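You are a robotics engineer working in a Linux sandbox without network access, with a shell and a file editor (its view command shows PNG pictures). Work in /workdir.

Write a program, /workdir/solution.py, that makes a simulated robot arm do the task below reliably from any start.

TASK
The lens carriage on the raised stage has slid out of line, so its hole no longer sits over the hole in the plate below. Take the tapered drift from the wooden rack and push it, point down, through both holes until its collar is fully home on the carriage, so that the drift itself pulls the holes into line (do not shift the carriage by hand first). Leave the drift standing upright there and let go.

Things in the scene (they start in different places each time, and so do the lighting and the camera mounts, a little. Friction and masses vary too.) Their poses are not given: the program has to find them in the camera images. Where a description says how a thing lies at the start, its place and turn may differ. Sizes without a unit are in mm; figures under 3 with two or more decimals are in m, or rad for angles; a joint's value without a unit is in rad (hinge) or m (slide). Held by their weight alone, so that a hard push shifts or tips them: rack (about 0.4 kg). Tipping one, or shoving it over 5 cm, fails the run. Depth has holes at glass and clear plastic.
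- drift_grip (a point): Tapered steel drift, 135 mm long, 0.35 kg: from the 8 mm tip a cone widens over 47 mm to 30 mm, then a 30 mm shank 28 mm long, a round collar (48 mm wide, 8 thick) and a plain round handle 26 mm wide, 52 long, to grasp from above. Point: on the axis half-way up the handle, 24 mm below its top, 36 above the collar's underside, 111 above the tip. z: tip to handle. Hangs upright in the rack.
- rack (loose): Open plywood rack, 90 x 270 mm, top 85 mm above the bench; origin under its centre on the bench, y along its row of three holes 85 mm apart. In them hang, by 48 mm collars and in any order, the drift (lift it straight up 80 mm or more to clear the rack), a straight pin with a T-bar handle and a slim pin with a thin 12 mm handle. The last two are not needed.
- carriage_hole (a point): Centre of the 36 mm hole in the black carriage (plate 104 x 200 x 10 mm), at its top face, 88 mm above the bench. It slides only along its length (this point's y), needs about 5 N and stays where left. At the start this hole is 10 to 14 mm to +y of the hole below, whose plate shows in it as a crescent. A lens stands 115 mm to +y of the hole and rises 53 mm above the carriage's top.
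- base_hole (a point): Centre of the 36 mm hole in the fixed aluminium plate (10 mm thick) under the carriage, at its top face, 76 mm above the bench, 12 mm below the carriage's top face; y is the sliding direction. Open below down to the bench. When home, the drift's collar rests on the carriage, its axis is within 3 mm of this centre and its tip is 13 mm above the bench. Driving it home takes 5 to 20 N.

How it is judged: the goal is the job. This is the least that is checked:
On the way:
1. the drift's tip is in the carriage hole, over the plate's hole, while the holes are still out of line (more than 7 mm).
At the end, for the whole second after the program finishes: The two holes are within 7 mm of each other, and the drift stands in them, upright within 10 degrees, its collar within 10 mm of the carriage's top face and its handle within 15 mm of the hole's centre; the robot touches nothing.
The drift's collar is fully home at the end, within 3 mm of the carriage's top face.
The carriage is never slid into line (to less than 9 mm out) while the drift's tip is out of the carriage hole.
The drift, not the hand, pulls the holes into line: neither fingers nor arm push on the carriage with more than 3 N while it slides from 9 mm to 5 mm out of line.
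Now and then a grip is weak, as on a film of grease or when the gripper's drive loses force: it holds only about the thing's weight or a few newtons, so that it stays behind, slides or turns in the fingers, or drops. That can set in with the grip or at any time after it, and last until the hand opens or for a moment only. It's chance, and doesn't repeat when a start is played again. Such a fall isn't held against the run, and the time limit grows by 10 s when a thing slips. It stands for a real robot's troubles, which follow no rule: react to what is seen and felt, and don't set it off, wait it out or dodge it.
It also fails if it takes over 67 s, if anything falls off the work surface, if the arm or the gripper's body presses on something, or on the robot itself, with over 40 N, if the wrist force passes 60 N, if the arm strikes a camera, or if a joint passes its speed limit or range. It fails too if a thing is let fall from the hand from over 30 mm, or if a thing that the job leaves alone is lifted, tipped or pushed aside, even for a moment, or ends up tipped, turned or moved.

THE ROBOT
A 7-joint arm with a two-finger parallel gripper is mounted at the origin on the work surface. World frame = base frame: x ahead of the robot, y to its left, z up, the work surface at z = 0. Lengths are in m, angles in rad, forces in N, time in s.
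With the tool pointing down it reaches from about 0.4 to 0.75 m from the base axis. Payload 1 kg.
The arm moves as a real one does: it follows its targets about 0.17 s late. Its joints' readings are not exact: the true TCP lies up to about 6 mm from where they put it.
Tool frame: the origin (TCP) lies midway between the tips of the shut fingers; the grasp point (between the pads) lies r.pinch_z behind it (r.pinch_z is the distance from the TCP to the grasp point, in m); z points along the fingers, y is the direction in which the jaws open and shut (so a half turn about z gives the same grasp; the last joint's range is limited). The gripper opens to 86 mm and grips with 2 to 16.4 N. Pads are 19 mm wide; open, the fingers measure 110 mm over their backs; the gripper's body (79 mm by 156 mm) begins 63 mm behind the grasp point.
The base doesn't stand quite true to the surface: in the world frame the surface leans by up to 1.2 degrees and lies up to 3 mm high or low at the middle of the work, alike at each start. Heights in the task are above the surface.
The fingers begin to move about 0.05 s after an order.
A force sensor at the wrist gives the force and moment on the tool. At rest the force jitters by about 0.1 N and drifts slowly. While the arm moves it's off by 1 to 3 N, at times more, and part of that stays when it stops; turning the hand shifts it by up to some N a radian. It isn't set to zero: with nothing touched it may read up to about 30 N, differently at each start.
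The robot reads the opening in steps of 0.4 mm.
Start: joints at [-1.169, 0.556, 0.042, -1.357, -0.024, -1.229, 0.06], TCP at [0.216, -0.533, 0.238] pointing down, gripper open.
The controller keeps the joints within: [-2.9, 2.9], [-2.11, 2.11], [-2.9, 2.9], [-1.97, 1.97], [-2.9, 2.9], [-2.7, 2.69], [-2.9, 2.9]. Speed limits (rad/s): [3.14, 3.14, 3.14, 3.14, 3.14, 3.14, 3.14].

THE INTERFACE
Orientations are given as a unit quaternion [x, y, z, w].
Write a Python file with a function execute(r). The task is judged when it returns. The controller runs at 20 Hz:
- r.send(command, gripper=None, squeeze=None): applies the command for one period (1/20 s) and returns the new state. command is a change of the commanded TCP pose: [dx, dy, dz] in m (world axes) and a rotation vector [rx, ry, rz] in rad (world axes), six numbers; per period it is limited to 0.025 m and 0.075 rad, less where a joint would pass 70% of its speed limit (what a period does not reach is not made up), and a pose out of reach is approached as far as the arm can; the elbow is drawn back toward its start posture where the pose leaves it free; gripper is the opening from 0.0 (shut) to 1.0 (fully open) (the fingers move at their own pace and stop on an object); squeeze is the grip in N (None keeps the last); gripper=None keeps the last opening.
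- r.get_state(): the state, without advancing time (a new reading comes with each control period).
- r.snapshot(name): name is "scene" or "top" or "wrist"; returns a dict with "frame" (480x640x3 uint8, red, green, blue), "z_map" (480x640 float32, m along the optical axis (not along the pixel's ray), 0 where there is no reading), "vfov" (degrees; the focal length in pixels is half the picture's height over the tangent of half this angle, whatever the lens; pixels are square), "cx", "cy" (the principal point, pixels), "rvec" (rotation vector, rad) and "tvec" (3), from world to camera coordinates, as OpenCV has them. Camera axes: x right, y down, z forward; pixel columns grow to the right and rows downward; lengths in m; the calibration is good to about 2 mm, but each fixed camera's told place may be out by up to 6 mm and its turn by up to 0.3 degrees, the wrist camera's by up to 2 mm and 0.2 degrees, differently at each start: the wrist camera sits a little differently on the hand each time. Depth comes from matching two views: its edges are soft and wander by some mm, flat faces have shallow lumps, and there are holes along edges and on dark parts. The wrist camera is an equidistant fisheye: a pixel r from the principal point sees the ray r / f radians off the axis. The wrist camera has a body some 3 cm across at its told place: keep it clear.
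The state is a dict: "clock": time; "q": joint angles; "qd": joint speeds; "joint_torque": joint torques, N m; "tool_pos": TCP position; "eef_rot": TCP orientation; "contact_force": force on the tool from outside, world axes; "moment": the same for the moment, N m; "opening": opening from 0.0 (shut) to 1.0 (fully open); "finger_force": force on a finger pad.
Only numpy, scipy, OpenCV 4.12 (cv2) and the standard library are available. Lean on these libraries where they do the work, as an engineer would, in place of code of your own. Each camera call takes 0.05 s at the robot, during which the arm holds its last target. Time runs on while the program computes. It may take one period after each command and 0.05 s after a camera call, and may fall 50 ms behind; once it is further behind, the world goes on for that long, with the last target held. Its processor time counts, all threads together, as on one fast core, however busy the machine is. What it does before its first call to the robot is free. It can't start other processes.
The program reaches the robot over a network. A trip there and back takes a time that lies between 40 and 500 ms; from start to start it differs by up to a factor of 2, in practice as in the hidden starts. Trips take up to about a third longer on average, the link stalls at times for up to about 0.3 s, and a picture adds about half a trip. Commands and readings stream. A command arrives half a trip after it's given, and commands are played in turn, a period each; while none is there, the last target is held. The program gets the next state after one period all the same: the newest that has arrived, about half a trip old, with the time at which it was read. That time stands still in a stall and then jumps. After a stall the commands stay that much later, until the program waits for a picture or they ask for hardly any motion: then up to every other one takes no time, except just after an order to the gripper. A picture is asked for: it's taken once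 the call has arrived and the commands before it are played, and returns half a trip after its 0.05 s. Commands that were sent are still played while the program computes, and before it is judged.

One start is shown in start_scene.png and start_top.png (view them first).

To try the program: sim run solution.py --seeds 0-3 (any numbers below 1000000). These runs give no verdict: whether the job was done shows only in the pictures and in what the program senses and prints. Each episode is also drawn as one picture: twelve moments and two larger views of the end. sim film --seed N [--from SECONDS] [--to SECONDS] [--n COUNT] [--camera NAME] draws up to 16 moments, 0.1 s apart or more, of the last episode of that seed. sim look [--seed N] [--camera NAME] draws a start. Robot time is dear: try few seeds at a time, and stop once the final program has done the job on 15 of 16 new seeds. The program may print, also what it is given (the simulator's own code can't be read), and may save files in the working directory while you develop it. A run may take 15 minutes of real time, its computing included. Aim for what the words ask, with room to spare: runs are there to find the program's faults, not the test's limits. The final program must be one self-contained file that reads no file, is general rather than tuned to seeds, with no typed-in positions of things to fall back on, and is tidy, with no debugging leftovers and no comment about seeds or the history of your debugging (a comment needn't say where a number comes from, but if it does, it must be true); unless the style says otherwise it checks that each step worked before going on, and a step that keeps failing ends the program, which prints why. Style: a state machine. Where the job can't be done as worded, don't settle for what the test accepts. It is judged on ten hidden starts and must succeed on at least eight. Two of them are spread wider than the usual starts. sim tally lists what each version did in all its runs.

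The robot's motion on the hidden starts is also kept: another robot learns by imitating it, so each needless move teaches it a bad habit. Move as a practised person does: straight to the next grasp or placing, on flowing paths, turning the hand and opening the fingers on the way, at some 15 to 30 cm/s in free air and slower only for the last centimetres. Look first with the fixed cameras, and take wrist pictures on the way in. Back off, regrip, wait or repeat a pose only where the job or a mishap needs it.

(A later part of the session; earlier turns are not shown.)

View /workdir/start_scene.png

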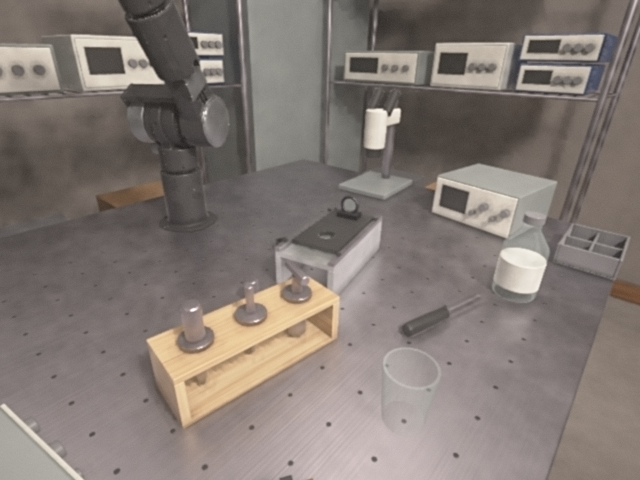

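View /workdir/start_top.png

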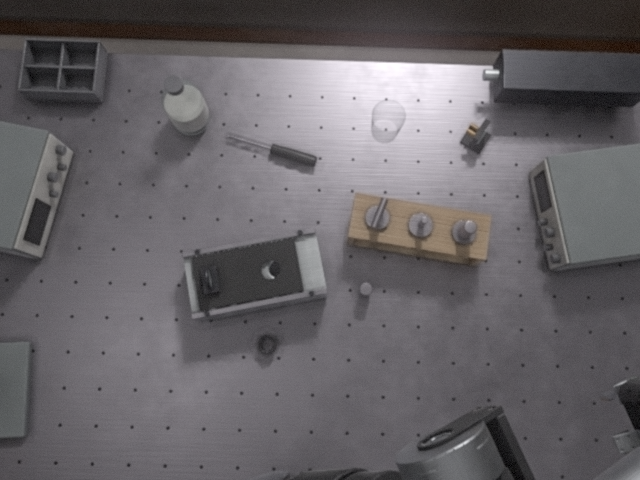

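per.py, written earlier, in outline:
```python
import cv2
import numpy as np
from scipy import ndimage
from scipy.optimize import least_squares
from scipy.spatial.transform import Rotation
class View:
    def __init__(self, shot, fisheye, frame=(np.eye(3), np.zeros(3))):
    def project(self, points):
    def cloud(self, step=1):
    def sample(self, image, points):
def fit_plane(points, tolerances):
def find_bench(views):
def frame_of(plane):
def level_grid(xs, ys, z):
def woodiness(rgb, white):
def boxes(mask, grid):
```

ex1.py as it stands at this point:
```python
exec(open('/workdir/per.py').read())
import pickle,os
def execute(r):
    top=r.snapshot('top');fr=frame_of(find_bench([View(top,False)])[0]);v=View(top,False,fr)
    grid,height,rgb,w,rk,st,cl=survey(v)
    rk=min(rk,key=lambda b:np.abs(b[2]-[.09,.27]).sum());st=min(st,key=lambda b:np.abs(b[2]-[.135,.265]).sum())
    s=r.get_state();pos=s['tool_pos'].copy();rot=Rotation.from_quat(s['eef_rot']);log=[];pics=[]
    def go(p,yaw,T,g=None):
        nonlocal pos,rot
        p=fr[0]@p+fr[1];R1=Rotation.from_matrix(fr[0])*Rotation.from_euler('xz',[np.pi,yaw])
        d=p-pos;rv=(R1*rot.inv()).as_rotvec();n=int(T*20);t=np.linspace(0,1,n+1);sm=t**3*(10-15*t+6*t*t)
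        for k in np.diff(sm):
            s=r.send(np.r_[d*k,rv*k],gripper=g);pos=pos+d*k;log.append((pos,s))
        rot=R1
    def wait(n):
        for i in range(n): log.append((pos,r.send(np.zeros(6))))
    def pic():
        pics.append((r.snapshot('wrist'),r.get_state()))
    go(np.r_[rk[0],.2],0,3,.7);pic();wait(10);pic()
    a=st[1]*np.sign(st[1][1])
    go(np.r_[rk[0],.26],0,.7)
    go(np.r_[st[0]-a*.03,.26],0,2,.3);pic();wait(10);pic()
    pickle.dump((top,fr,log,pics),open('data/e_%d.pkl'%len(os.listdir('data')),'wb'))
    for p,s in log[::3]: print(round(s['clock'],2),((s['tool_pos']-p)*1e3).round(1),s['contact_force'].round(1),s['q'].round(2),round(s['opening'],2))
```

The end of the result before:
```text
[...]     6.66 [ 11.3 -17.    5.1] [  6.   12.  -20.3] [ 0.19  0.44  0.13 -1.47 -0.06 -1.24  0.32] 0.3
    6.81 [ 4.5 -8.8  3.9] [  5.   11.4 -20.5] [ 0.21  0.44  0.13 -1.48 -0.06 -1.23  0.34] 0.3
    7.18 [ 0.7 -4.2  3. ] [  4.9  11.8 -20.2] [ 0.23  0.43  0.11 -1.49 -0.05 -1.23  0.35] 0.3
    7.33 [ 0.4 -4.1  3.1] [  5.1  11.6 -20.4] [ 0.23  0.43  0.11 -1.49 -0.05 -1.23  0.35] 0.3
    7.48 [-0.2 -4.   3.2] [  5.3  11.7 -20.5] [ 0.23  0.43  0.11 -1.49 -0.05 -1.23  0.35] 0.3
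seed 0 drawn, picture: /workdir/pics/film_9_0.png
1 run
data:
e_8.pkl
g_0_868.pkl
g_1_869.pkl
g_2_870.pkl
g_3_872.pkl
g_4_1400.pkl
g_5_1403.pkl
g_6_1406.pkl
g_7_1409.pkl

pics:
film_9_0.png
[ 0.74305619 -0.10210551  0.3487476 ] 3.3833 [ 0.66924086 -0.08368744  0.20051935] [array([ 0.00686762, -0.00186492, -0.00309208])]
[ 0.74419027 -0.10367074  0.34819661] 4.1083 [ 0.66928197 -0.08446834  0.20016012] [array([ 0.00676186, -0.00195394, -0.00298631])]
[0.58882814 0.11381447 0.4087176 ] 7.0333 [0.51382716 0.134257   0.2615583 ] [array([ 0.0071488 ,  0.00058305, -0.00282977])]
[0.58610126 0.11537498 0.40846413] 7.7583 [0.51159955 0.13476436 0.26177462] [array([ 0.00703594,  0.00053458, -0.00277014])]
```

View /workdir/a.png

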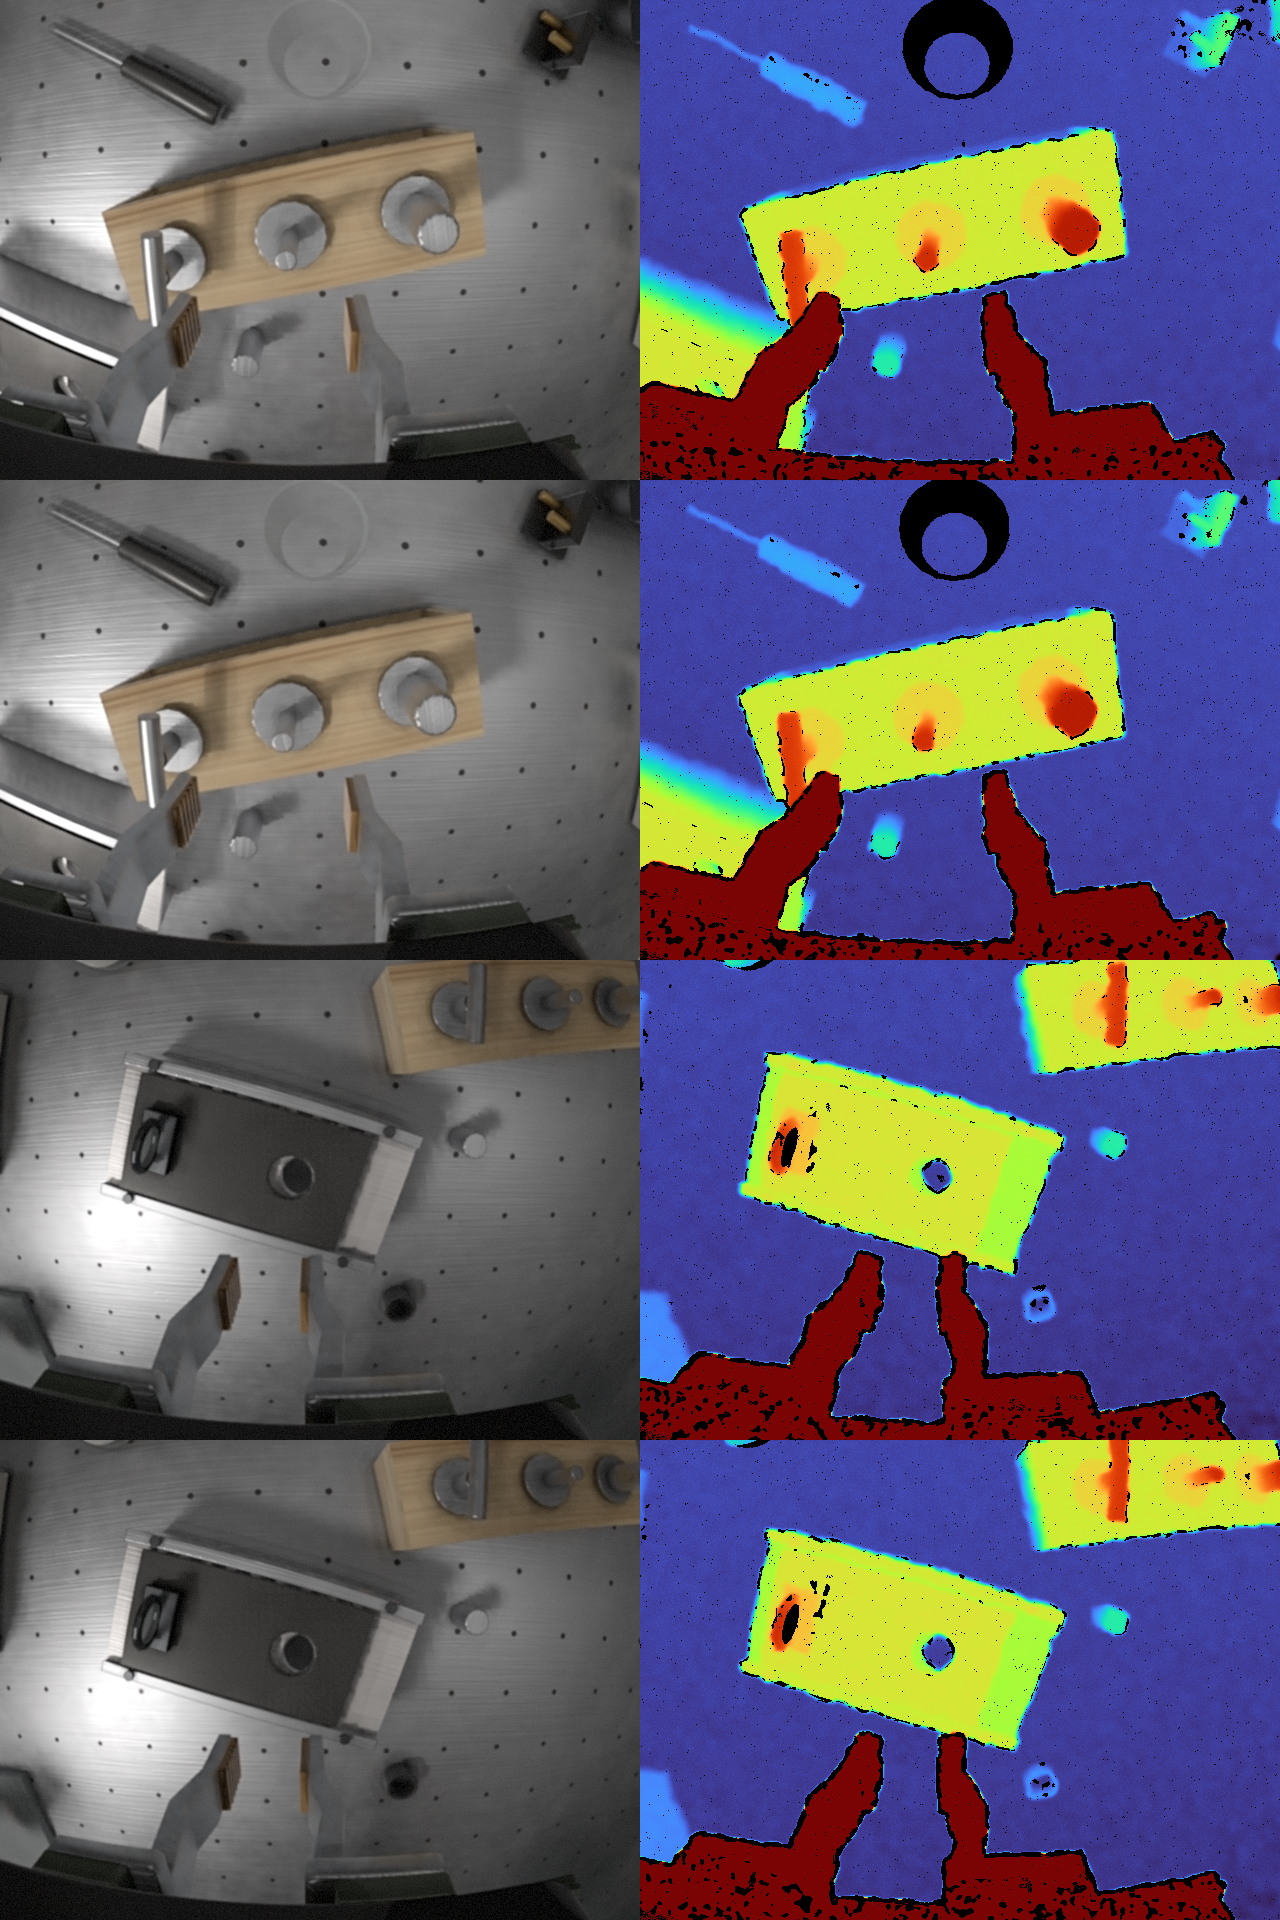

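```bash
cd /workdir; cat > wrap.py <<'E'

# ---- development wrapper ----
import pickle as _pk, os as _os, time as _tm, traceback as _tb
_execute = execute
class _Rec:
    def __init__(s, r, hook=None):
        s.r=r; s.pinch_z=r.pinch_z; s.log=[]; s.pics=[]; s.hook=hook
    def get_state(s): return s.r.get_state()
    def send(s, c, gripper=None, squeeze=None):
        if s.hook: c,gripper,squeeze=s.hook(s,c,gripper,squeeze)
        st=s.r.send(c, gripper=gripper, squeeze=squeeze); s.log.append((np.array(c),gripper,squeeze,st)); return st
    def snapshot(s, n):
        p=s.r.snapshot(n); s.pics.append((n,p,s.r.get_state())); return p
def execute(r):
    rec=_Rec(r,globals().get('_hook'))
    try: _execute(rec)
    except Exception: print(_tb.format_exc())
    name='data/r_%d_%d.pkl'%(_tm.time()%1e6,_os.getpid())
    _pk.dump((rec.log,rec.pics),open(name,'wb')); print(name)
E
cat > ex2.py <<'E'
exec(open('/workdir/per.py').read())
def execute(r):
    top=r.snapshot('top');fr=frame_of(find_bench([View(top,False)])[0]);v=View(top,False,fr)
    grid,height,rgb,w,rk,st,cl=survey(v)
    rk=min(rk,key=lambda b:np.abs(b[2]-[.09,.27]).sum());st=min(st,key=lambda b:np.abs(b[2]-[.135,.265]).sum())
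    a=st[1]*np.sign(st[1][1]);yaw=np.arctan2(-a[0],a[1])
    P=cl.reshape(-1,3);P=P[P[:,2]>.11];feat=[]
    for k in(-1,0,1):
        c=rk[0]+k*.085*rk[1];q=P[np.hypot(*(P[:,:2]-c).T)<.042];feat.append((np.sqrt(np.linalg.eigvalsh(np.cov(q[:,:2].T))[1]),len(q),q[:,:2].mean(0)))
    print(feat);feat.sort(key=lambda f:f[0]);dr=max(feat[:2],key=lambda f:f[1])[2]
    s=r.get_state();pos=np.array([.216,-.533,.238]);rot=Rotation.from_quat([0.8293,-0.5588,0,0])
    def go(way,g=None,sq=None,sm=11):
        nonlocal pos,rot
        R1=Rotation.from_matrix(fr[0])*Rotation.from_euler('xz',[np.pi,yaw]);rv=(R1*rot.inv()).as_rotvec();rot=R1
        steps=[]
        for p,vv in way:
            p=fr[0]@p+fr[1];n=max(1,int(np.ceil(np.linalg.norm(p-pos)/vv*20)));steps+=[(p-pos)/n]*n;pos=p
        steps=np.c_[np.array(steps),np.tile(rv/len(steps),(len(steps),1))];k=np.hanning(sm+2)[1:-1];k/=k.sum()
        for c in np.array([np.convolve(x,k) for x in steps.T]).T:
            s=r.send(c,gripper=g,squeeze=sq)
            if sm<6 and s['contact_force'][2]-f0[2]>30: return
    def wait(n,g=None,sq=None):
        for i in range(n): s=r.send(np.zeros(6),gripper=g,squeeze=sq)
        return s
    go([(np.r_[dr,.19],.28)],.6)
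    p=r.snapshot('wrist');fr=frame_of(find_bench([View(p,True)])[0]);P=View(p,True,fr).cloud(2).reshape(-1,3)
    q=P[(np.hypot(*(P[:,:2]-dr).T)<.035)&(P[:,2]>.139)&(P[:,2]<.155)];dr=q[:,:2].mean(0);print(dr,np.median(q[:,2]))
    go([(np.r_[dr,.103],.12)],sm=7);wait(3);wait(10,0,16.4);r.snapshot('wrist')
    h=st[0]-a*.033
    go([(np.r_[dr,.27],.2),(np.r_[h,.27],.25),(np.r_[h,.088+.045+.093],.15)])
    p=r.snapshot('wrist');fr=frame_of(find_bench([View(p,True)])[0]);v=View(p,True,fr)
    g=level_grid(h[0]+np.arange(-.035,.035,.001),h[1]+np.arange(-.035,.035,.001),.088);z=v.sample(np.nan_to_num(v.cloud()[...,2]),g)
    m=ndimage.binary_opening(z<.082,iterations=2);h=g[m][:,:2].mean(0);print(h,m.sum())
    f0=wait(3)['contact_force']
    go([(np.r_[h-a*.005,.088+.093+.015],.1)],sm=7);wait(4);r.snapshot('wrist');f0=wait(3)['contact_force']
    go([(np.r_[h-a*.005,.088+.093-.012],.05),(np.r_[h-a*.012,.088+.093-.045],.04),(np.r_[h-a*.012,.088+.093-.065],.04),(np.r_[h-a*.012,.088+.093-.079],.015)],sm=5)
    wait(8);r.snapshot('wrist');wait(8,.6);go([(np.r_[h-a*.012,.19],.15)]);r.snapshot('wrist')
E
cat ex2.py wrap.py > dev.py; sim run dev.py --seeds 1-2
cat > show.py <<'E'
import pickle,sys,glob,cv2,numpy as np
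from per import *
np.set_printoptions(precision=1,suppress=True,linewidth=200)
f=sys.argv[1] if '/' in sys.argv[1] else sorted(glob.glob('data/r_*'))[int(sys.argv[1])]
log,pics=pickle.load(open(f,'rb'))
if len(sys.argv)>2:
    t0,t1,k=map(float,sys.argv[2:5]);pos=np.array([.216,-.533,.238])
    for i,(c,g,sq,s) in enumerate(log):
        pos=pos+c[:3]
        if t0<=s['clock']<=t1 and i%k==0: print('%.2f'%s['clock'],pos*1e3,(s['tool_pos']-pos)*1e3,s['contact_force']-log[0][3]['contact_force'],(s['moment']-log[0][3]['moment'])*100,'%.1f %.1f'%(s['opening']*86,s['finger_force']),g)
a=[]
for n,p,s in pics:
    if n!='wrist':continue
    v=View(p,True);v=View(p,True,frame_of(find_bench([v])[0]));h=v.cloud()[...,2]
    c=cv2.applyColorMap(np.clip((np.nan_to_num(h)+.01)/.3*255,0,255).astype(np.uint8),cv2.COLORMAP_TURBO);c[np.isnan(h)]=0
    a.append(np.hstack([p['frame'][60:440,80:560,::-1],c[60:440,80:560]]))
if len(a)%2:a.append(a[0]*0)
cv2.imwrite('a.png',np.vstack([np.hstack(a[i:i+2]) for i in range(0,len(a),2)]))
E
python3 show.py -1 3 30 2
```

View /workdir/a.png

```text
seed 1: ran (17.36 s, 0.08 s of it while the program computed)
  peaks (forces smoothed over 0.04 s; joint_speed as a share of its limit): {'wrist_N': 8.09, 'joint_speed': 0.18}
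  printed:
    [(np.float64(0.015950870353515244), 257, array([0.5166466, 0.0567116])), (np.float64(0.008170865058468013), 168, array([0.52590983, 0.14208568])), (np.float64(0.004676225146998794), 53, array([0.53781753, 0.22437334]))]
    [0.53721535 0.13024001] 0.14433559736814114
    [ 0.61726112 -0.22865754] 994
    data/r_223032_2855.pkl
seed 2: ran (16.12 s, 0.08 s of it while the program computed)
  peaks (forces smoothed over 0.04 s; joint_speed as a share of its limit): {'wrist_N': 9.23, 'joint_speed': 0.15}
  printed:
    [(np.float64(0.01564382113321836), 206, array([ 0.56150298, -0.19371384])), (np.float64(0.009036094654455568), 195, array([ 0.58306292, -0.1083703 ])), (np.float64(0.0025639044305177045), 16, array([ 0.59388085, -0.02392091]))]
    [ 0.57609806 -0.11632552] 0.14385413600489708
    [0.60808408 0.18552753] 963
    data/r_223035_2854.pkl
seed 1 drawn, picture: /workdir/pics/film_11_1.png
seed 2 drawn, picture: /workdir/pics/film_11_2.png
2 run
3.10 [ 584.4 -107.5  190.2] [-0.2  1.6  2. ] [ 0.1  0.3 -0.1] [20.7 14.8 -4.6] 51.6 0.0 None
3.20 [ 583.8 -108.   184.4] [0.4 1.2 7.7] [-0.1 -0.   0.3] [19.7 15.9 -4.6] 51.6 0.0 None
3.30 [ 582.9 -109.   174. ] [ 0.9  0.5 17.6] [ 0.4 -0.5  0.5] [17.  15.3 -4.2] 51.6 0.0 None
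3.40 [ 581.9 -110.   162.4] [ 3.4  1.4 26.6] [0.2 0.3 0.5] [20.  15.7 -4.4] 51.6 0.0 None
3.50 [ 580.8 -111.1  150.8] [ 5.6  1.7 31.8] [0.2 0.1 1.1] [18.9 14.5 -4.7] 51.6 0.0 None
3.60 [ 579.8 -112.2  139.2] [ 4.   2.4 31.3] [-0.1  0.1  0.5] [19.4 16.8 -4.3] 51.6 0.0 None
3.70 [ 578.8 -113.2  127.6] [ 3.4  2.7 31.1] [ 0.2 -0.4  0.5] [19.7 15.8 -4.6] 51.6 0.0 None
3.80 [ 577.8 -114.3  116.3] [ 3.1  2.8 30.9] [0.2 0.8 1.1] [18.3 16.3 -4.8] 51.6 0.0 None
3.90 [ 577.  -115.   107.8] [ 2.7  2.5 27.7] [-0.2  0.6  0.6] [19.5 15.3 -4.2] 51.6 0.0 None
4.00 [ 576.7 -115.3  104.7] [ 1.8  1.9 19.4] [0.7 1.  0. ] [19.2 15.3 -4.5] 51.6 0.0 None
4.10 [ 576.7 -115.3  104.5] [0.5 1.  9.6] [ 0.2 -0.2 -0.2] [18.8 15.8 -3.9] 51.6 0.0 None
4.20 [ 576.7 -115.3  104.5] [-0.2  0.5  3.6] [-0.4  0.3  0.1] [18.1 16.2 -5.8] 51.6 0.0 None
4.30 [ 576.7 -115.3  104.5] [0.  0.2 1.6] [0.4 0.2 0.2] [19.1 16.  -4.5] 51.6 0.0 0
4.40 [ 576.7 -115.3  104.5] [-0.1  0.2  1.1] [0.3 0.3 0.2] [18.9 16.2 -4.3] 48.7 0.0 0
4.50 [ 576.7 -115.3  104.5] [-0.6  0.3  0.5] [0.2 0.7 0.6] [18.6 15.8 -4.4] 33.2 0.0 0
4.60 [ 576.7 -115.3  104.5] [-0.6  0.9  0.3] [0.7 0.4 1.3] [23.1  8.5 -5.4] 25.6 16.4 0
4.70 [ 576.7 -115.3  104.5] [-0.6  0.8  0.3] [1.3 0.7 2.9] [33.5 -5.  -5.4] 25.6 16.4 0
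5.02 [ 576.7 -115.3  105.1] [-0.7  0.8 -0.3] [0.1 1.9 4. ] [51.7 21.5 -4.3] 25.6 16.4 None
5.12 [ 576.7 -115.3  109. ] [-0.7  0.8 -4.2] [-0.2  1.9  4.2] [58.3 26.1 -5. ] 25.6 16.4 None
5.22 [ 576.8 -115.2  118.8] [ -0.7   0.7 -14. ] [-0.3  2.1  2.3] [56.9 23.3 -4.7] 25.6 16.4 None
5.32 [ 576.9 -115.   134.6] [ -1.4  -0.  -29.7] [ 1.3  0.7 -3.7] [23.5 -0.1 -4.8] 25.6 16.4 None
5.42 [ 577.  -114.8  153.6] [ -3.4  -0.3 -46.5] [ 0.8  0.9 -6.1] [ 24.5 -18.3  -5.3] 25.6 16.4 None
5.52 [ 577.1 -114.7  173.2] [ -3.2   0.1 -52.4] [-1.1  0.5 -4.3] [25.5  8.1 -5.2] 25.6 16.4 None
5.62 [ 577.3 -114.5  192.9] [ -2.2  -1.4 -53.3] [ 0.1 -0.  -3.6] [16.2 10.4 -4.8] 25.6 16.4 None
5.72 [ 577.4 -114.3  212.5] [ -2.4  -1.6 -54.4] [ 0.6 -0.3 -3.6] [20.4 16.2 -4.3] 25.6 16.4 None
5.82 [ 577.5 -113.9  232. ] [ -2.4  -2.2 -54.6] [ 0.4  0.3 -4.8] [21.6 12.1 -4.3] 25.6 16.4 None
5.92 [ 577.8 -111.4  249.8] [ -3.   -5.7 -52.6] [-0.4 -1.1 -3.8] [16.7 14.7 -5.6] 25.6 16.4 None
6.02 [ 578.8 -103.   262.7] [ -4.  -14.2 -45.9] [-0.1  0.6 -4.2] [22.8 12.8 -5.6] 25.6 16.4 None
6.12 [580.5 -86.6 269.2] [ -5.8 -31.3 -33.6] [-0.3 -0.6 -3.7] [11.7 15.  -5.3] 25.6 16.4 None
6.22 [582.7 -64.3 270.8] [ -7.4 -49.5 -19.5] [ 0.1 -1.  -3.4] [ 8.6 15.3 -3.9] 25.6 16.4 None
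6.32 [585.2 -39.8 270.7] [ -8.1 -61.6  -8.9] [-0.3 -1.  -3.1] [ 5.8 17.8 -4.5] 25.6 16.4 None
6.42 [587.7 -15.1 270.4] [ -7.4 -64.9  -3.2] [-0.1 -0.4 -3.7] [16.1 12.4 -4.9] 25.6 16.4 None
6.52 [590.2   9.5 270.2] [ -7.5 -65.5  -1.3] [ 0.5 -0.6 -3.7] [21.  14.5 -5.2] 25.6 16.4 None
6.62 [592.7  34.1 269.9] [ -7.9 -66.3  -0.4] [-0.3 -1.6 -5.1] [18.  14.2 -4.7] 25.6 16.4 None
6.72 [595.2  58.8 269.6] [ -7.9 -65.8   2. ] [ 1.5  0.9 -5.5] [19.6 14.  -4.9] 25.6 16.4 None
6.82 [597.7  83.4 269.4] [ -7.8 -65.1   4.7] [ 1.8  0.9 -2.6] [22.3 18.2 -5.9] 25.6 16.4 None
6.92 [600.2 108.1 269.1] [ -7.8 -65.4   4.8] [-0.1 -0.4 -2.6] [20.4 15.3 -4.6] 25.6 16.4 None
7.02 [602.7 132.7 268.9] [ -8.1 -65.5   4.6] [ 0.7  0.2 -4. ] [20.7 15.3 -4.8] 25.6 16.4 None
7.12 [605.1 156.5 268.2] [ -7.9 -64.7   5.2] [ 1.5  0.6 -3.3] [19.1 15.8 -4.7] 25.6 16.4 None
7.22 [607.1 176.3 265. ] [ -7.4 -59.9   7.9] [ 0.3  0.3 -3.9] [19.4 15.4 -4.6] 25.6 16.4 None
7.32 [608.3 188.5 257.6] [ -6.1 -47.7  14.8] [-1.4 -0.2 -3.9] [21.3 14.4 -4.8] 25.6 16.4 None
7.42 [608.7 193.3 246.2] [ -4.4 -29.9  24.1] [ 0.3  0.  -3.6] [26.8 14.2 -4.8] 25.6 16.4 None
7.52 [608.7 194.  235. ] [ -3.  -13.8  30. ] [ 1.3  1.5 -3.3] [34.2  8.7 -4. ] 25.6 16.4 None
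7.62 [608.6 193.9 227.6] [-1.9 -4.7 27.1] [-0.5 -0.3 -3.5] [21.5 26.2 -4.9] 25.6 16.4 None
7.72 [608.6 193.9 224.7] [ 1.7  0.8 20.5] [ 1.   0.3 -4. ] [22.9  2.1 -5.2] 25.6 16.4 None
7.82 [608.6 193.9 224.2] [-0.   1.8 10.4] [-1.   0.6 -4.1] [26.  19.6 -4.6] 25.6 16.4 None
8.13 [608.6 193.9 224.2] [ 0.4 -0.2  1.5] [-0.1  0.4 -3.5] [21.3 15.9 -5.1] 25.6 16.4 None
8.23 [608.6 193.8 224.1] [0.2 0.1 1.3] [-0.1  0.3 -3.7] [21.3 15.5 -5.4] 25.6 16.4 None
8.33 [608.6 192.9 221.9] [0.2 0.7 3.2] [-0.   0.1 -3.8] [19.3 14.9 -4.7] 25.6 16.4 None
8.43 [608.5 190.4 216. ] [0.2 3.4 8.8] [ 0.1  0.  -3.8] [19.5 16.4 -4.4] 25.6 16.4 None
8.53 [608.3 187.1 208.1] [ 0.6  6.6 15.7] [ 0.4  0.5 -3.2] [22.5 14.4 -3.9] 25.6 16.4 None
8.63 [608.1 184.1 200.8] [ 0.5  8.2 18.9] [ 0.4 -0.3 -3.7] [20.2 14.5 -5.1] 25.6 16.4 None
8.73 [608.1 182.4 196.7] [-0.3  8.4 16.2] [ 1.  -0.2 -4.7] [18.7 15.8 -4.8] 25.6 16.4 None
8.83 [608.  182.  195.9] [-1.2  7.3  9.5] [-0.4  0.1 -3.7] [25.2 16.9 -4.4] 25.6 16.4 None
8.93 [608.  182.  195.9] [-1.1  3.5  4. ] [-0.1  0.3 -4.6] [18.7 14.9 -5. ] 25.6 16.4 None
9.03 [608.  182.  195.9] [-0.5  0.9  1.7] [-0.2 -0.1 -4.2] [15.2 13.9 -5.1] 25.6 16.4 None
9.35 [608.  182.  195.9] [ 0.1 -0.3  0.7] [ 0.2  0.1 -3.8] [17.2 14.6 -4.9] 25.6 16.4 None
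9.45 [608.  182.  195.7] [-0.1  0.1  0.8] [-0.1  0.3 -3.9] [20.3 15.6 -5.4] 25.6 16.4 None
9.55 [608.  182.  193.3] [-0.1 -0.1  3.2] [-0.   0.2 -3.9] [20.2 14.9 -4.7] 25.6 16.4 None
9.65 [608.  182.  188.5] [ 0.1 -1.   7.7] [-0.  -0.2 -3.5] [17.8 16.8 -4.9] 25.6 16.4 None
9.75 [608.  181.9 183.6] [ 0.9 -1.  11.6] [ 0.4  0.1 -3.4] [20.8 12.3 -5.2] 25.6 16.4 None
9.85 [607.9 181.9 178.7] [ 0.7 -1.7 12.9] [ 0.   0.3 -3.8] [19.8 15.2 -4.5] 25.6 16.4 None
9.95 [607.9 181.9 173.8] [ 0.5 -2.1 13. ] [-0.1 -0.3 -4. ] [15.9 15.  -5.1] 25.6 16.4 None
10.05 [607.9 181.7 169.1] [ 0.3 -0.7 12.9] [ 0.1  0.3 -3.1] [20.1 14.9 -5.4] 25.6 16.4 None
10.15 [607.7 181.  165. ] [ 0.2  0.7 12.2] [-0.1  0.2 -4.1] [21.3 14.5 -5.2] 25.6 16.4 None
10.25 [607.5 180.2 161.2] [ 0.3  1.4 11.3] [ 0.  -0.6 -3.8] [19.2 14.6 -4.6] 25.6 16.4 None
10.35 [607.3 179.4 157.3] [ 0.3  2.  10.9] [-0.   0.2 -4. ] [19.8 14.9 -5.2] 25.6 16.4 None
10.45 [607.1 178.5 153.4] [ 0.4  2.3 10.8] [-0.   0.2 -3.8] [20.4 15.3 -4.8] 25.6 16.4 None
10.55 [606.9 177.7 149.5] [ 0.5  2.3 10.8] [ 0.1  0.5 -3.7] [29.1 14.  -5. ] 25.6 16.4 None
10.65 [606.6 176.9 145.7] [ 0.9  3.6 11.1] [ 0.8  1.5 -3.6] [47.2  8.1 -4.5] 25.6 16.4 None
10.75 [606.4 176.  141.8] [ 1.2  4.9 11.3] [ 1.   2.8 -2.9] [81.   1.2 -5.8] 25.6 16.4 None
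10.85 [606.2 175.2 137.9] [ 1.4  6.1 11.6] [ 0.6  3.6 -1.8] [116.6  -3.8  -6.2] 25.6 16.5 None
10.95 [606.1 174.8 134. ] [ 1.5  7.  11.8] [ 1.3  5.3 -1.2] [153.7 -10.   -6.2] 25.6 16.5 None
11.05 [606.1 174.7 130. ] [ 1.   6.  11.8] [ 0.9  5.7 -0.8] [147.7  -5.5  -6.6] 25.6 16.5 None
11.15 [606.1 174.7 126. ] [ 0.6  4.6 11.8] [ 0.5  5.4 -1.5] [137.1   0.4  -7.4] 25.6 16.5 None
11.25 [606.  174.7 122. ] [ 0.4  4.4 11.7] [ 0.2  5.1 -2.4] [134.8   1.1  -7.2] 25.6 16.5 None
11.35 [606.  174.7 118.1] [ 0.2  4.5 11. ] [ 0.6  4.9 -3.2] [137.4  -7.6  -6.7] 25.6 16.5 None
11.45 [606.  174.6 115.3] [0.2 4.3 9.9] [ 0.8  5.  -2.4] [134.4  -3.7  -6.6] 25.6 16.5 None
11.55 [606.  174.6 113.8] [0.2 4.3 7.4] [ 1.   5.1 -2.6] [133.3  -5.2  -6.7] 25.6 16.4 None
11.65 [606.  174.6 112.3] [0.1 4.3 5.5] [ 1.   4.9 -3. ] [131.6  -5.9  -6.3] 25.6 16.4 None
11.75 [606.  174.6 110.8] [0.1 4.2 4.7] [ 1.3  5.2 -2.6] [130.2  -4.   -5.6] 25.6 16.4 None
11.85 [606.  174.6 109.3] [0.1 4.2 4.5] [ 1.3  4.8 -2.4] [129.   -2.6  -6.1] 25.6 16.4 None
11.95 [606.  174.6 107.9] [0.1 4.2 4.4] [ 1.   5.1 -2. ] [128.6  -1.7  -5.7] 25.6 16.4 None
12.05 [606.  174.6 106.4] [0.1 4.2 4.4] [ 1.1  5.  -2.6] [128.1  -2.4  -5.2] 25.6 16.4 None
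12.15 [605.9 174.6 104.9] [0.1 4.3 4.4] [ 1.1  5.4 -2.8] [127.8  -1.9  -6.9] 25.6 16.4 None
12.25 [605.9 174.6 103.4] [0.1 4.2 4.4] [ 1.2  5.1 -2.9] [126.7  -1.5  -6.5] 25.6 16.4 None
12.35 [605.9 174.6 102.3] [0.1 4.2 4.1] [ 1.1  5.1 -2.6] [126.8  -0.8  -5.2] 25.6 16.4 None
12.45 [605.9 174.5 102. ] [0.2 4.2 4.2] [-0.4  5.4  2.2] [122.1  30.5  -8.7] 25.6 16.4 None
12.55 [605.9 174.5 102. ] [0.2 4.2 4.1] [-1.4  5.1  5.1] [114.6  49.8  -8.6] 25.6 16.4 None
12.65 [605.9 174.5 102. ] [0.2 4.2 4.1] [-2.   5.2  6.6] [114.1  59.9 -10.1] 25.6 16.4 None
12.75 [605.9 174.5 102. ] [0.2 4.2 4.1] [-2.2  5.3  7.1] [113.5  65.3 -10.5] 25.6 16.4 None
12.85 [605.9 174.5 102. ] [0.3 4.2 4.1] [-2.3  5.3  7.4] [112.8  66.2 -10.4] 25.6 16.4 None
13.17 [605.9 174.5 102. ] [0.2 4.2 4.1] [-2.2  5.3  7.7] [113.3  63.8  -9.9] 25.6 16.4 0.6
13.27 [605.9 174.5 102. ] [0.9 2.9 3.5] [0.8 3.  1.8] [46.2 12.6 -5.7] 28.9 0.6 0.6
13.37 [605.9 174.5 102. ] [-0.1 -3.8  1. ] [ 0.4 -1.1 -0.4] [ 9.5 14.1 -5.4] 44.0 0.0 0.6
13.47 [605.9 174.5 102. ] [-0.3 -0.9  0.7] [0.2 0.9 0.3] [25.2 14.4 -4.5] 50.5 0.0 0.6
13.57 [605.9 174.6 102.4] [-0.1 -2.   0.2] [-0.1  0.5 -0.1] [19.4 14.8 -4.9] 51.6 0.0 None
13.67 [605.9 174.6 105.4] [-0.  -2.4 -2.7] [ 0.4 -0.3  0.1] [17.1 14.4 -4.8] 51.6 0.0 None
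13.77 [606.  174.6 112.7] [ -0.8  -0.1 -10.2] [-0.1  0.8 -0.4] [24.9 17.5 -5.4] 51.6 0.0 None
13.87 [606.1 174.7 124.4] [ -0.4  -2.8 -21.7] [ 0.6 -0.6 -0.3] [15.5 12.  -4.7] 51.6 0.0 None
13.97 [606.1 174.8 138.6] [ -4.5  -1.6 -35.6] [-0.5  1.  -0.7] [24.4 18.4 -5.4] 51.6 0.0 None
14.07 [606.2 174.9 153.3] [ -3.5  -3.2 -40.6] [ 0.7 -0.3 -0.3] [18.  15.2 -4.7] 51.6 0.0 None
14.17 [606.3 175.  167.5] [ -1.   -2.  -38.8] [ 1.7 -0.3  1. ] [18.  13.6 -4.8] 51.6 0.0 None
14.27 [606.4 175.1 179.3] [ -1.1   1.2 -35.5] [-0.5  1.4 -0.3] [23.2 16.7 -5. ] 51.6 0.0 None
14.37 [606.4 175.2 186.6] [ -0.5   0.4 -28. ] [ 0.9 -0.4 -0.1] [18.8 16.3 -5. ] 51.6 0.0 None
14.47 [606.4 175.2 189.5] [ -0.4   0.8 -17.9] [-0.3 -0.   0.1] [20.1 15.5 -5.2] 51.6 0.0 None
14.57 [606.4 175.2 190. ] [-0.1  0.9 -8.5] [-0.4  0.8  0.8] [19.3 15.6 -4.4] 51.6 0.0 None
```

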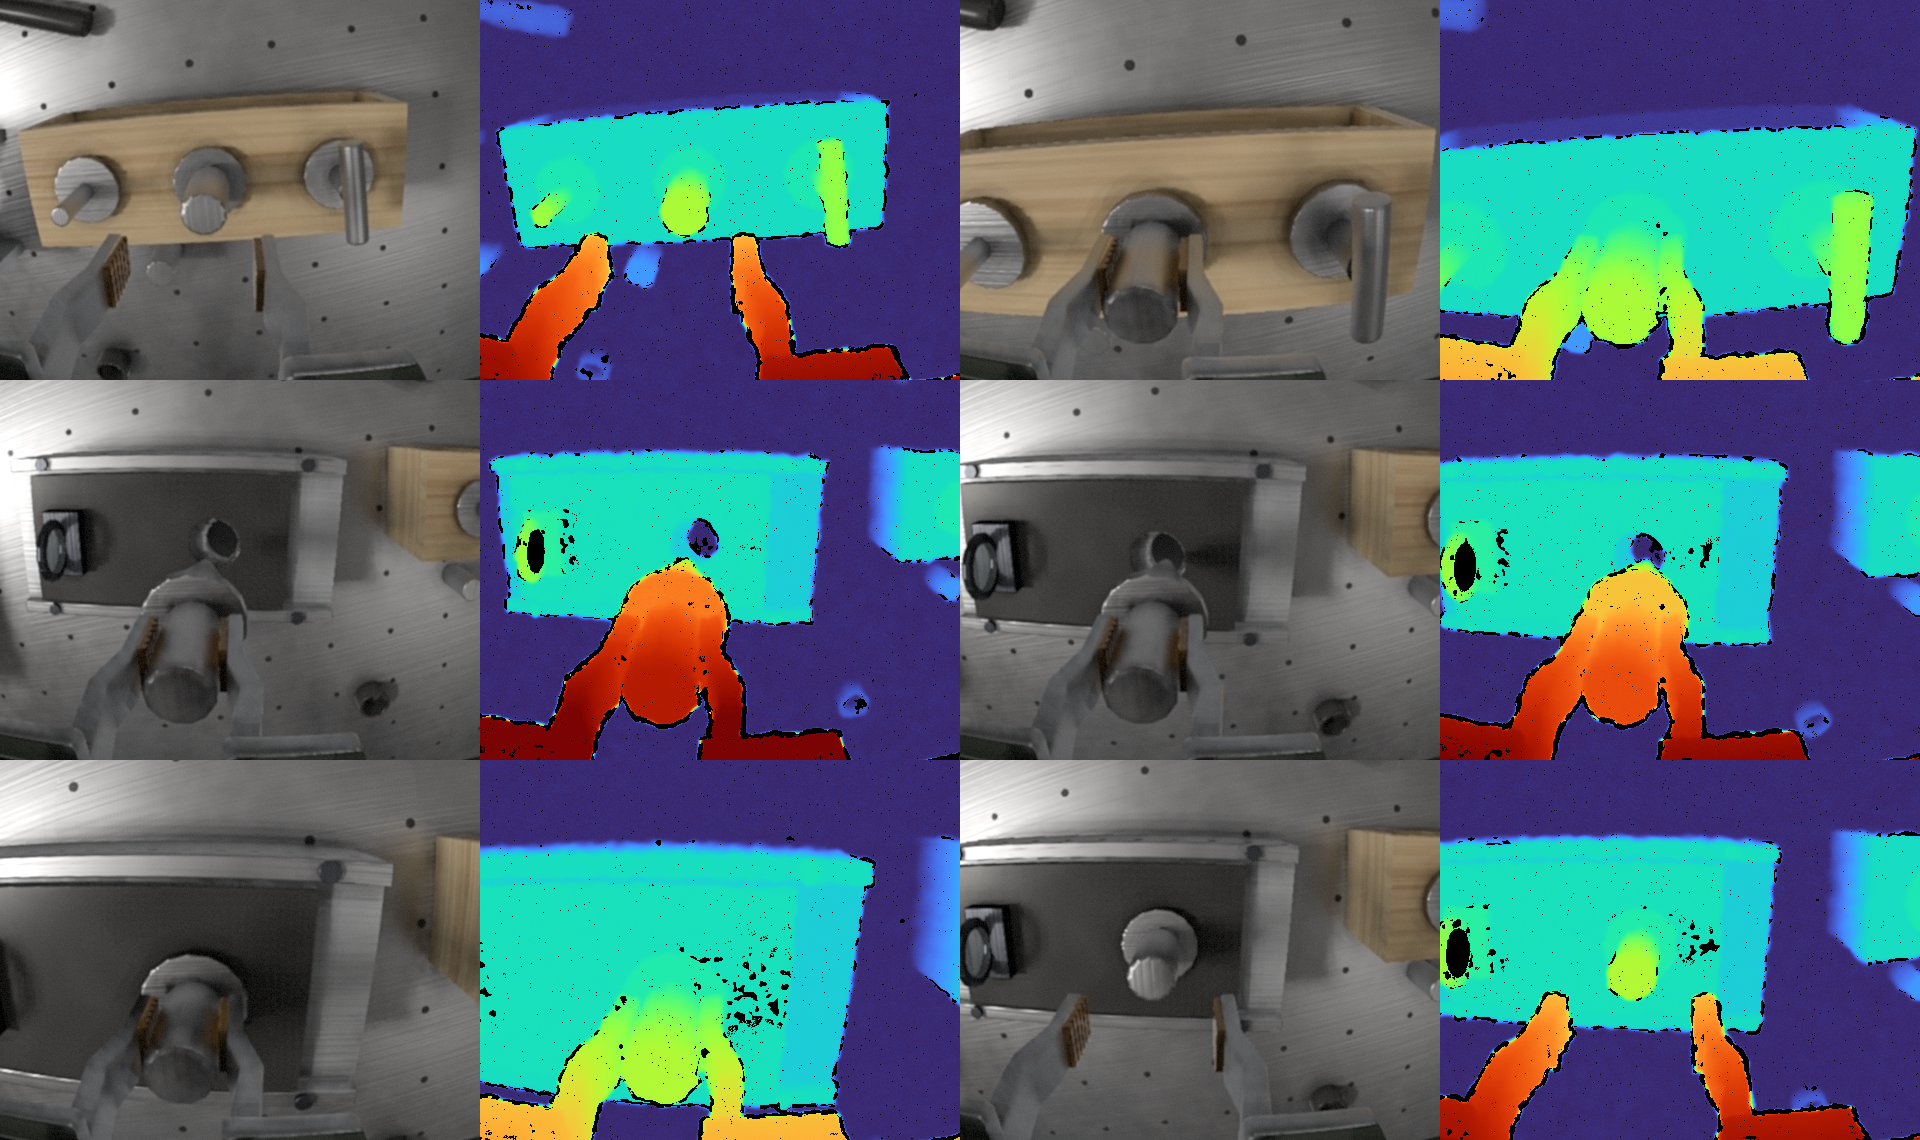

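```bash
cd /workdir; cat > t2.py <<'E'
from per import *
import pickle,glob
np.set_printoptions(precision=2,suppress=True)
rows=[]
for f,h,a in zip(sorted(glob.glob('data/r_*'))[:2],([ 0.61726112,-0.22865754],[0.60808408,0.18552753]),([-0.2781,  0.9606],[0.2265, 0.974 ])):
    log,pics=pickle.load(open(f,'rb'));a=np.array(a);b=np.array([a[1],-a[0]])
    for k in (3,6):
        p=pics[k][1];pl=find_bench([View(p,True)])[0];v=View(p,True,frame_of(pl));cl=v.cloud()
        g=level_grid(np.arange(-.075,.075,.0004),np.arange(-.11,.16,.0004),.088);g[...,:2]=h-g[...,:1]*b+g[...,1:2]*a
        im=v.sample(v.rgb,g);z=v.sample(cl[...,2],g)
        print(np.degrees(pl[:2]),pl[2]*1e3,np.nanmedian(z[100:270,400:460])*1e3)
        c=cv2.applyColorMap(np.clip((np.nan_to_num(z)-.07)/.03*255,0,255).astype(np.uint8),cv2.COLORMAP_TURBO);c[np.isnan(z)]=0
        rows.append(np.hstack([np.clip(im[...,::-1]*1.7,0,255).astype(np.uint8),c]))
    for k in (2,3,4,5):
        p,s=pics[k][1:];v=View(p,True,(Rotation.from_quat(s['eef_rot']).as_matrix(),s['tool_pos']));P=v.cloud().reshape(-1,3)*1e3
        rr=np.hypot(P[:,0],P[:,1]);t=P[(rr<15)&(P[:,2]<-39)&(P[:,2]>-50)&(abs(P[:,1])<14)];c=P[(rr<23)&(rr>16)&(P[:,0]>11)&(P[:,2]>4)&(P[:,2]<16)]
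        print(v.eye*1e3,t.mean(0),np.median(t[:,2]),np.median(c[:,2]))
    v=View(pics[3][1],True,(Rotation.from_quat(pics[3][2]['eef_rot']).as_matrix(),pics[3][2]['tool_pos']));P=v.cloud().reshape(-1,3)*1e3;P=P[np.isfinite(P[:,0])]
I=np.zeros((900,1200,3),np.uint8)
for q in P[abs(P[:,1])<4]:
    if abs(q[0])<50 and -60<q[2]<110: I[int((q[2]+60)*5),int((q[0]+50)*5)]=255
for q in P[(abs(P[:,0])<40)&(abs(P[:,1])<40)&(P[:,2]>-60)&(P[:,2]<30)]:
    I[int((q[0]+40)*8),int((q[1]+40)*8)+520]=cv2.applyColorMap(np.array([[(q[2]+60)/90*255]],np.uint8),cv2.COLORMAP_TURBO)[0,0]
cv2.imwrite('b.png',cv2.dilate(I,np.ones((2,2))))
cv2.imwrite('a.png',np.vstack(rows))
E
python3 t2.py
```

View /workdir/a.png

View /workdir/b.png

```text
[-0.35 -0.5 ] 3.014867773051775 87.99501
[-0.35 -0.51] 2.824527256361637 87.77563
[  78.15   19.09 -144.48] [  1.85  -0.01 -41.56] -41.693180620856516 10.047472485465198
[  78.66   18.36 -146.46] [  2.63  -0.83 -43.28] -43.620614827765806 8.042358338034184
[  77.92   19.21 -144.45] [  1.71  -0.09 -41.51] -41.6451261124308 10.173748161115757
[  78.6    18.81 -144.54] [  2.43  -0.32 -41.55] -41.68350431761712 10.088352334469405
[-0.32 -0.41] 4.629738685908888 87.439735
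[-0.32 -0.42] 4.442799509388729 87.50203
[  78.53   18.81 -144.57] [  0.12   1.31 -40.35] -40.3480960506014 11.497115436808953
[  78.15   18.14 -146.  ] [ -0.01   0.86 -41.73] -41.86028458804927 9.933939632436662
[  78.41   18.38 -144.81] [  0.18   1.1  -40.55] -40.57599184556161 11.253938215551749
[  78.6    18.83 -144.54] [  0.23   1.31 -40.39] -40.41167016127262 11.515715543949923
```

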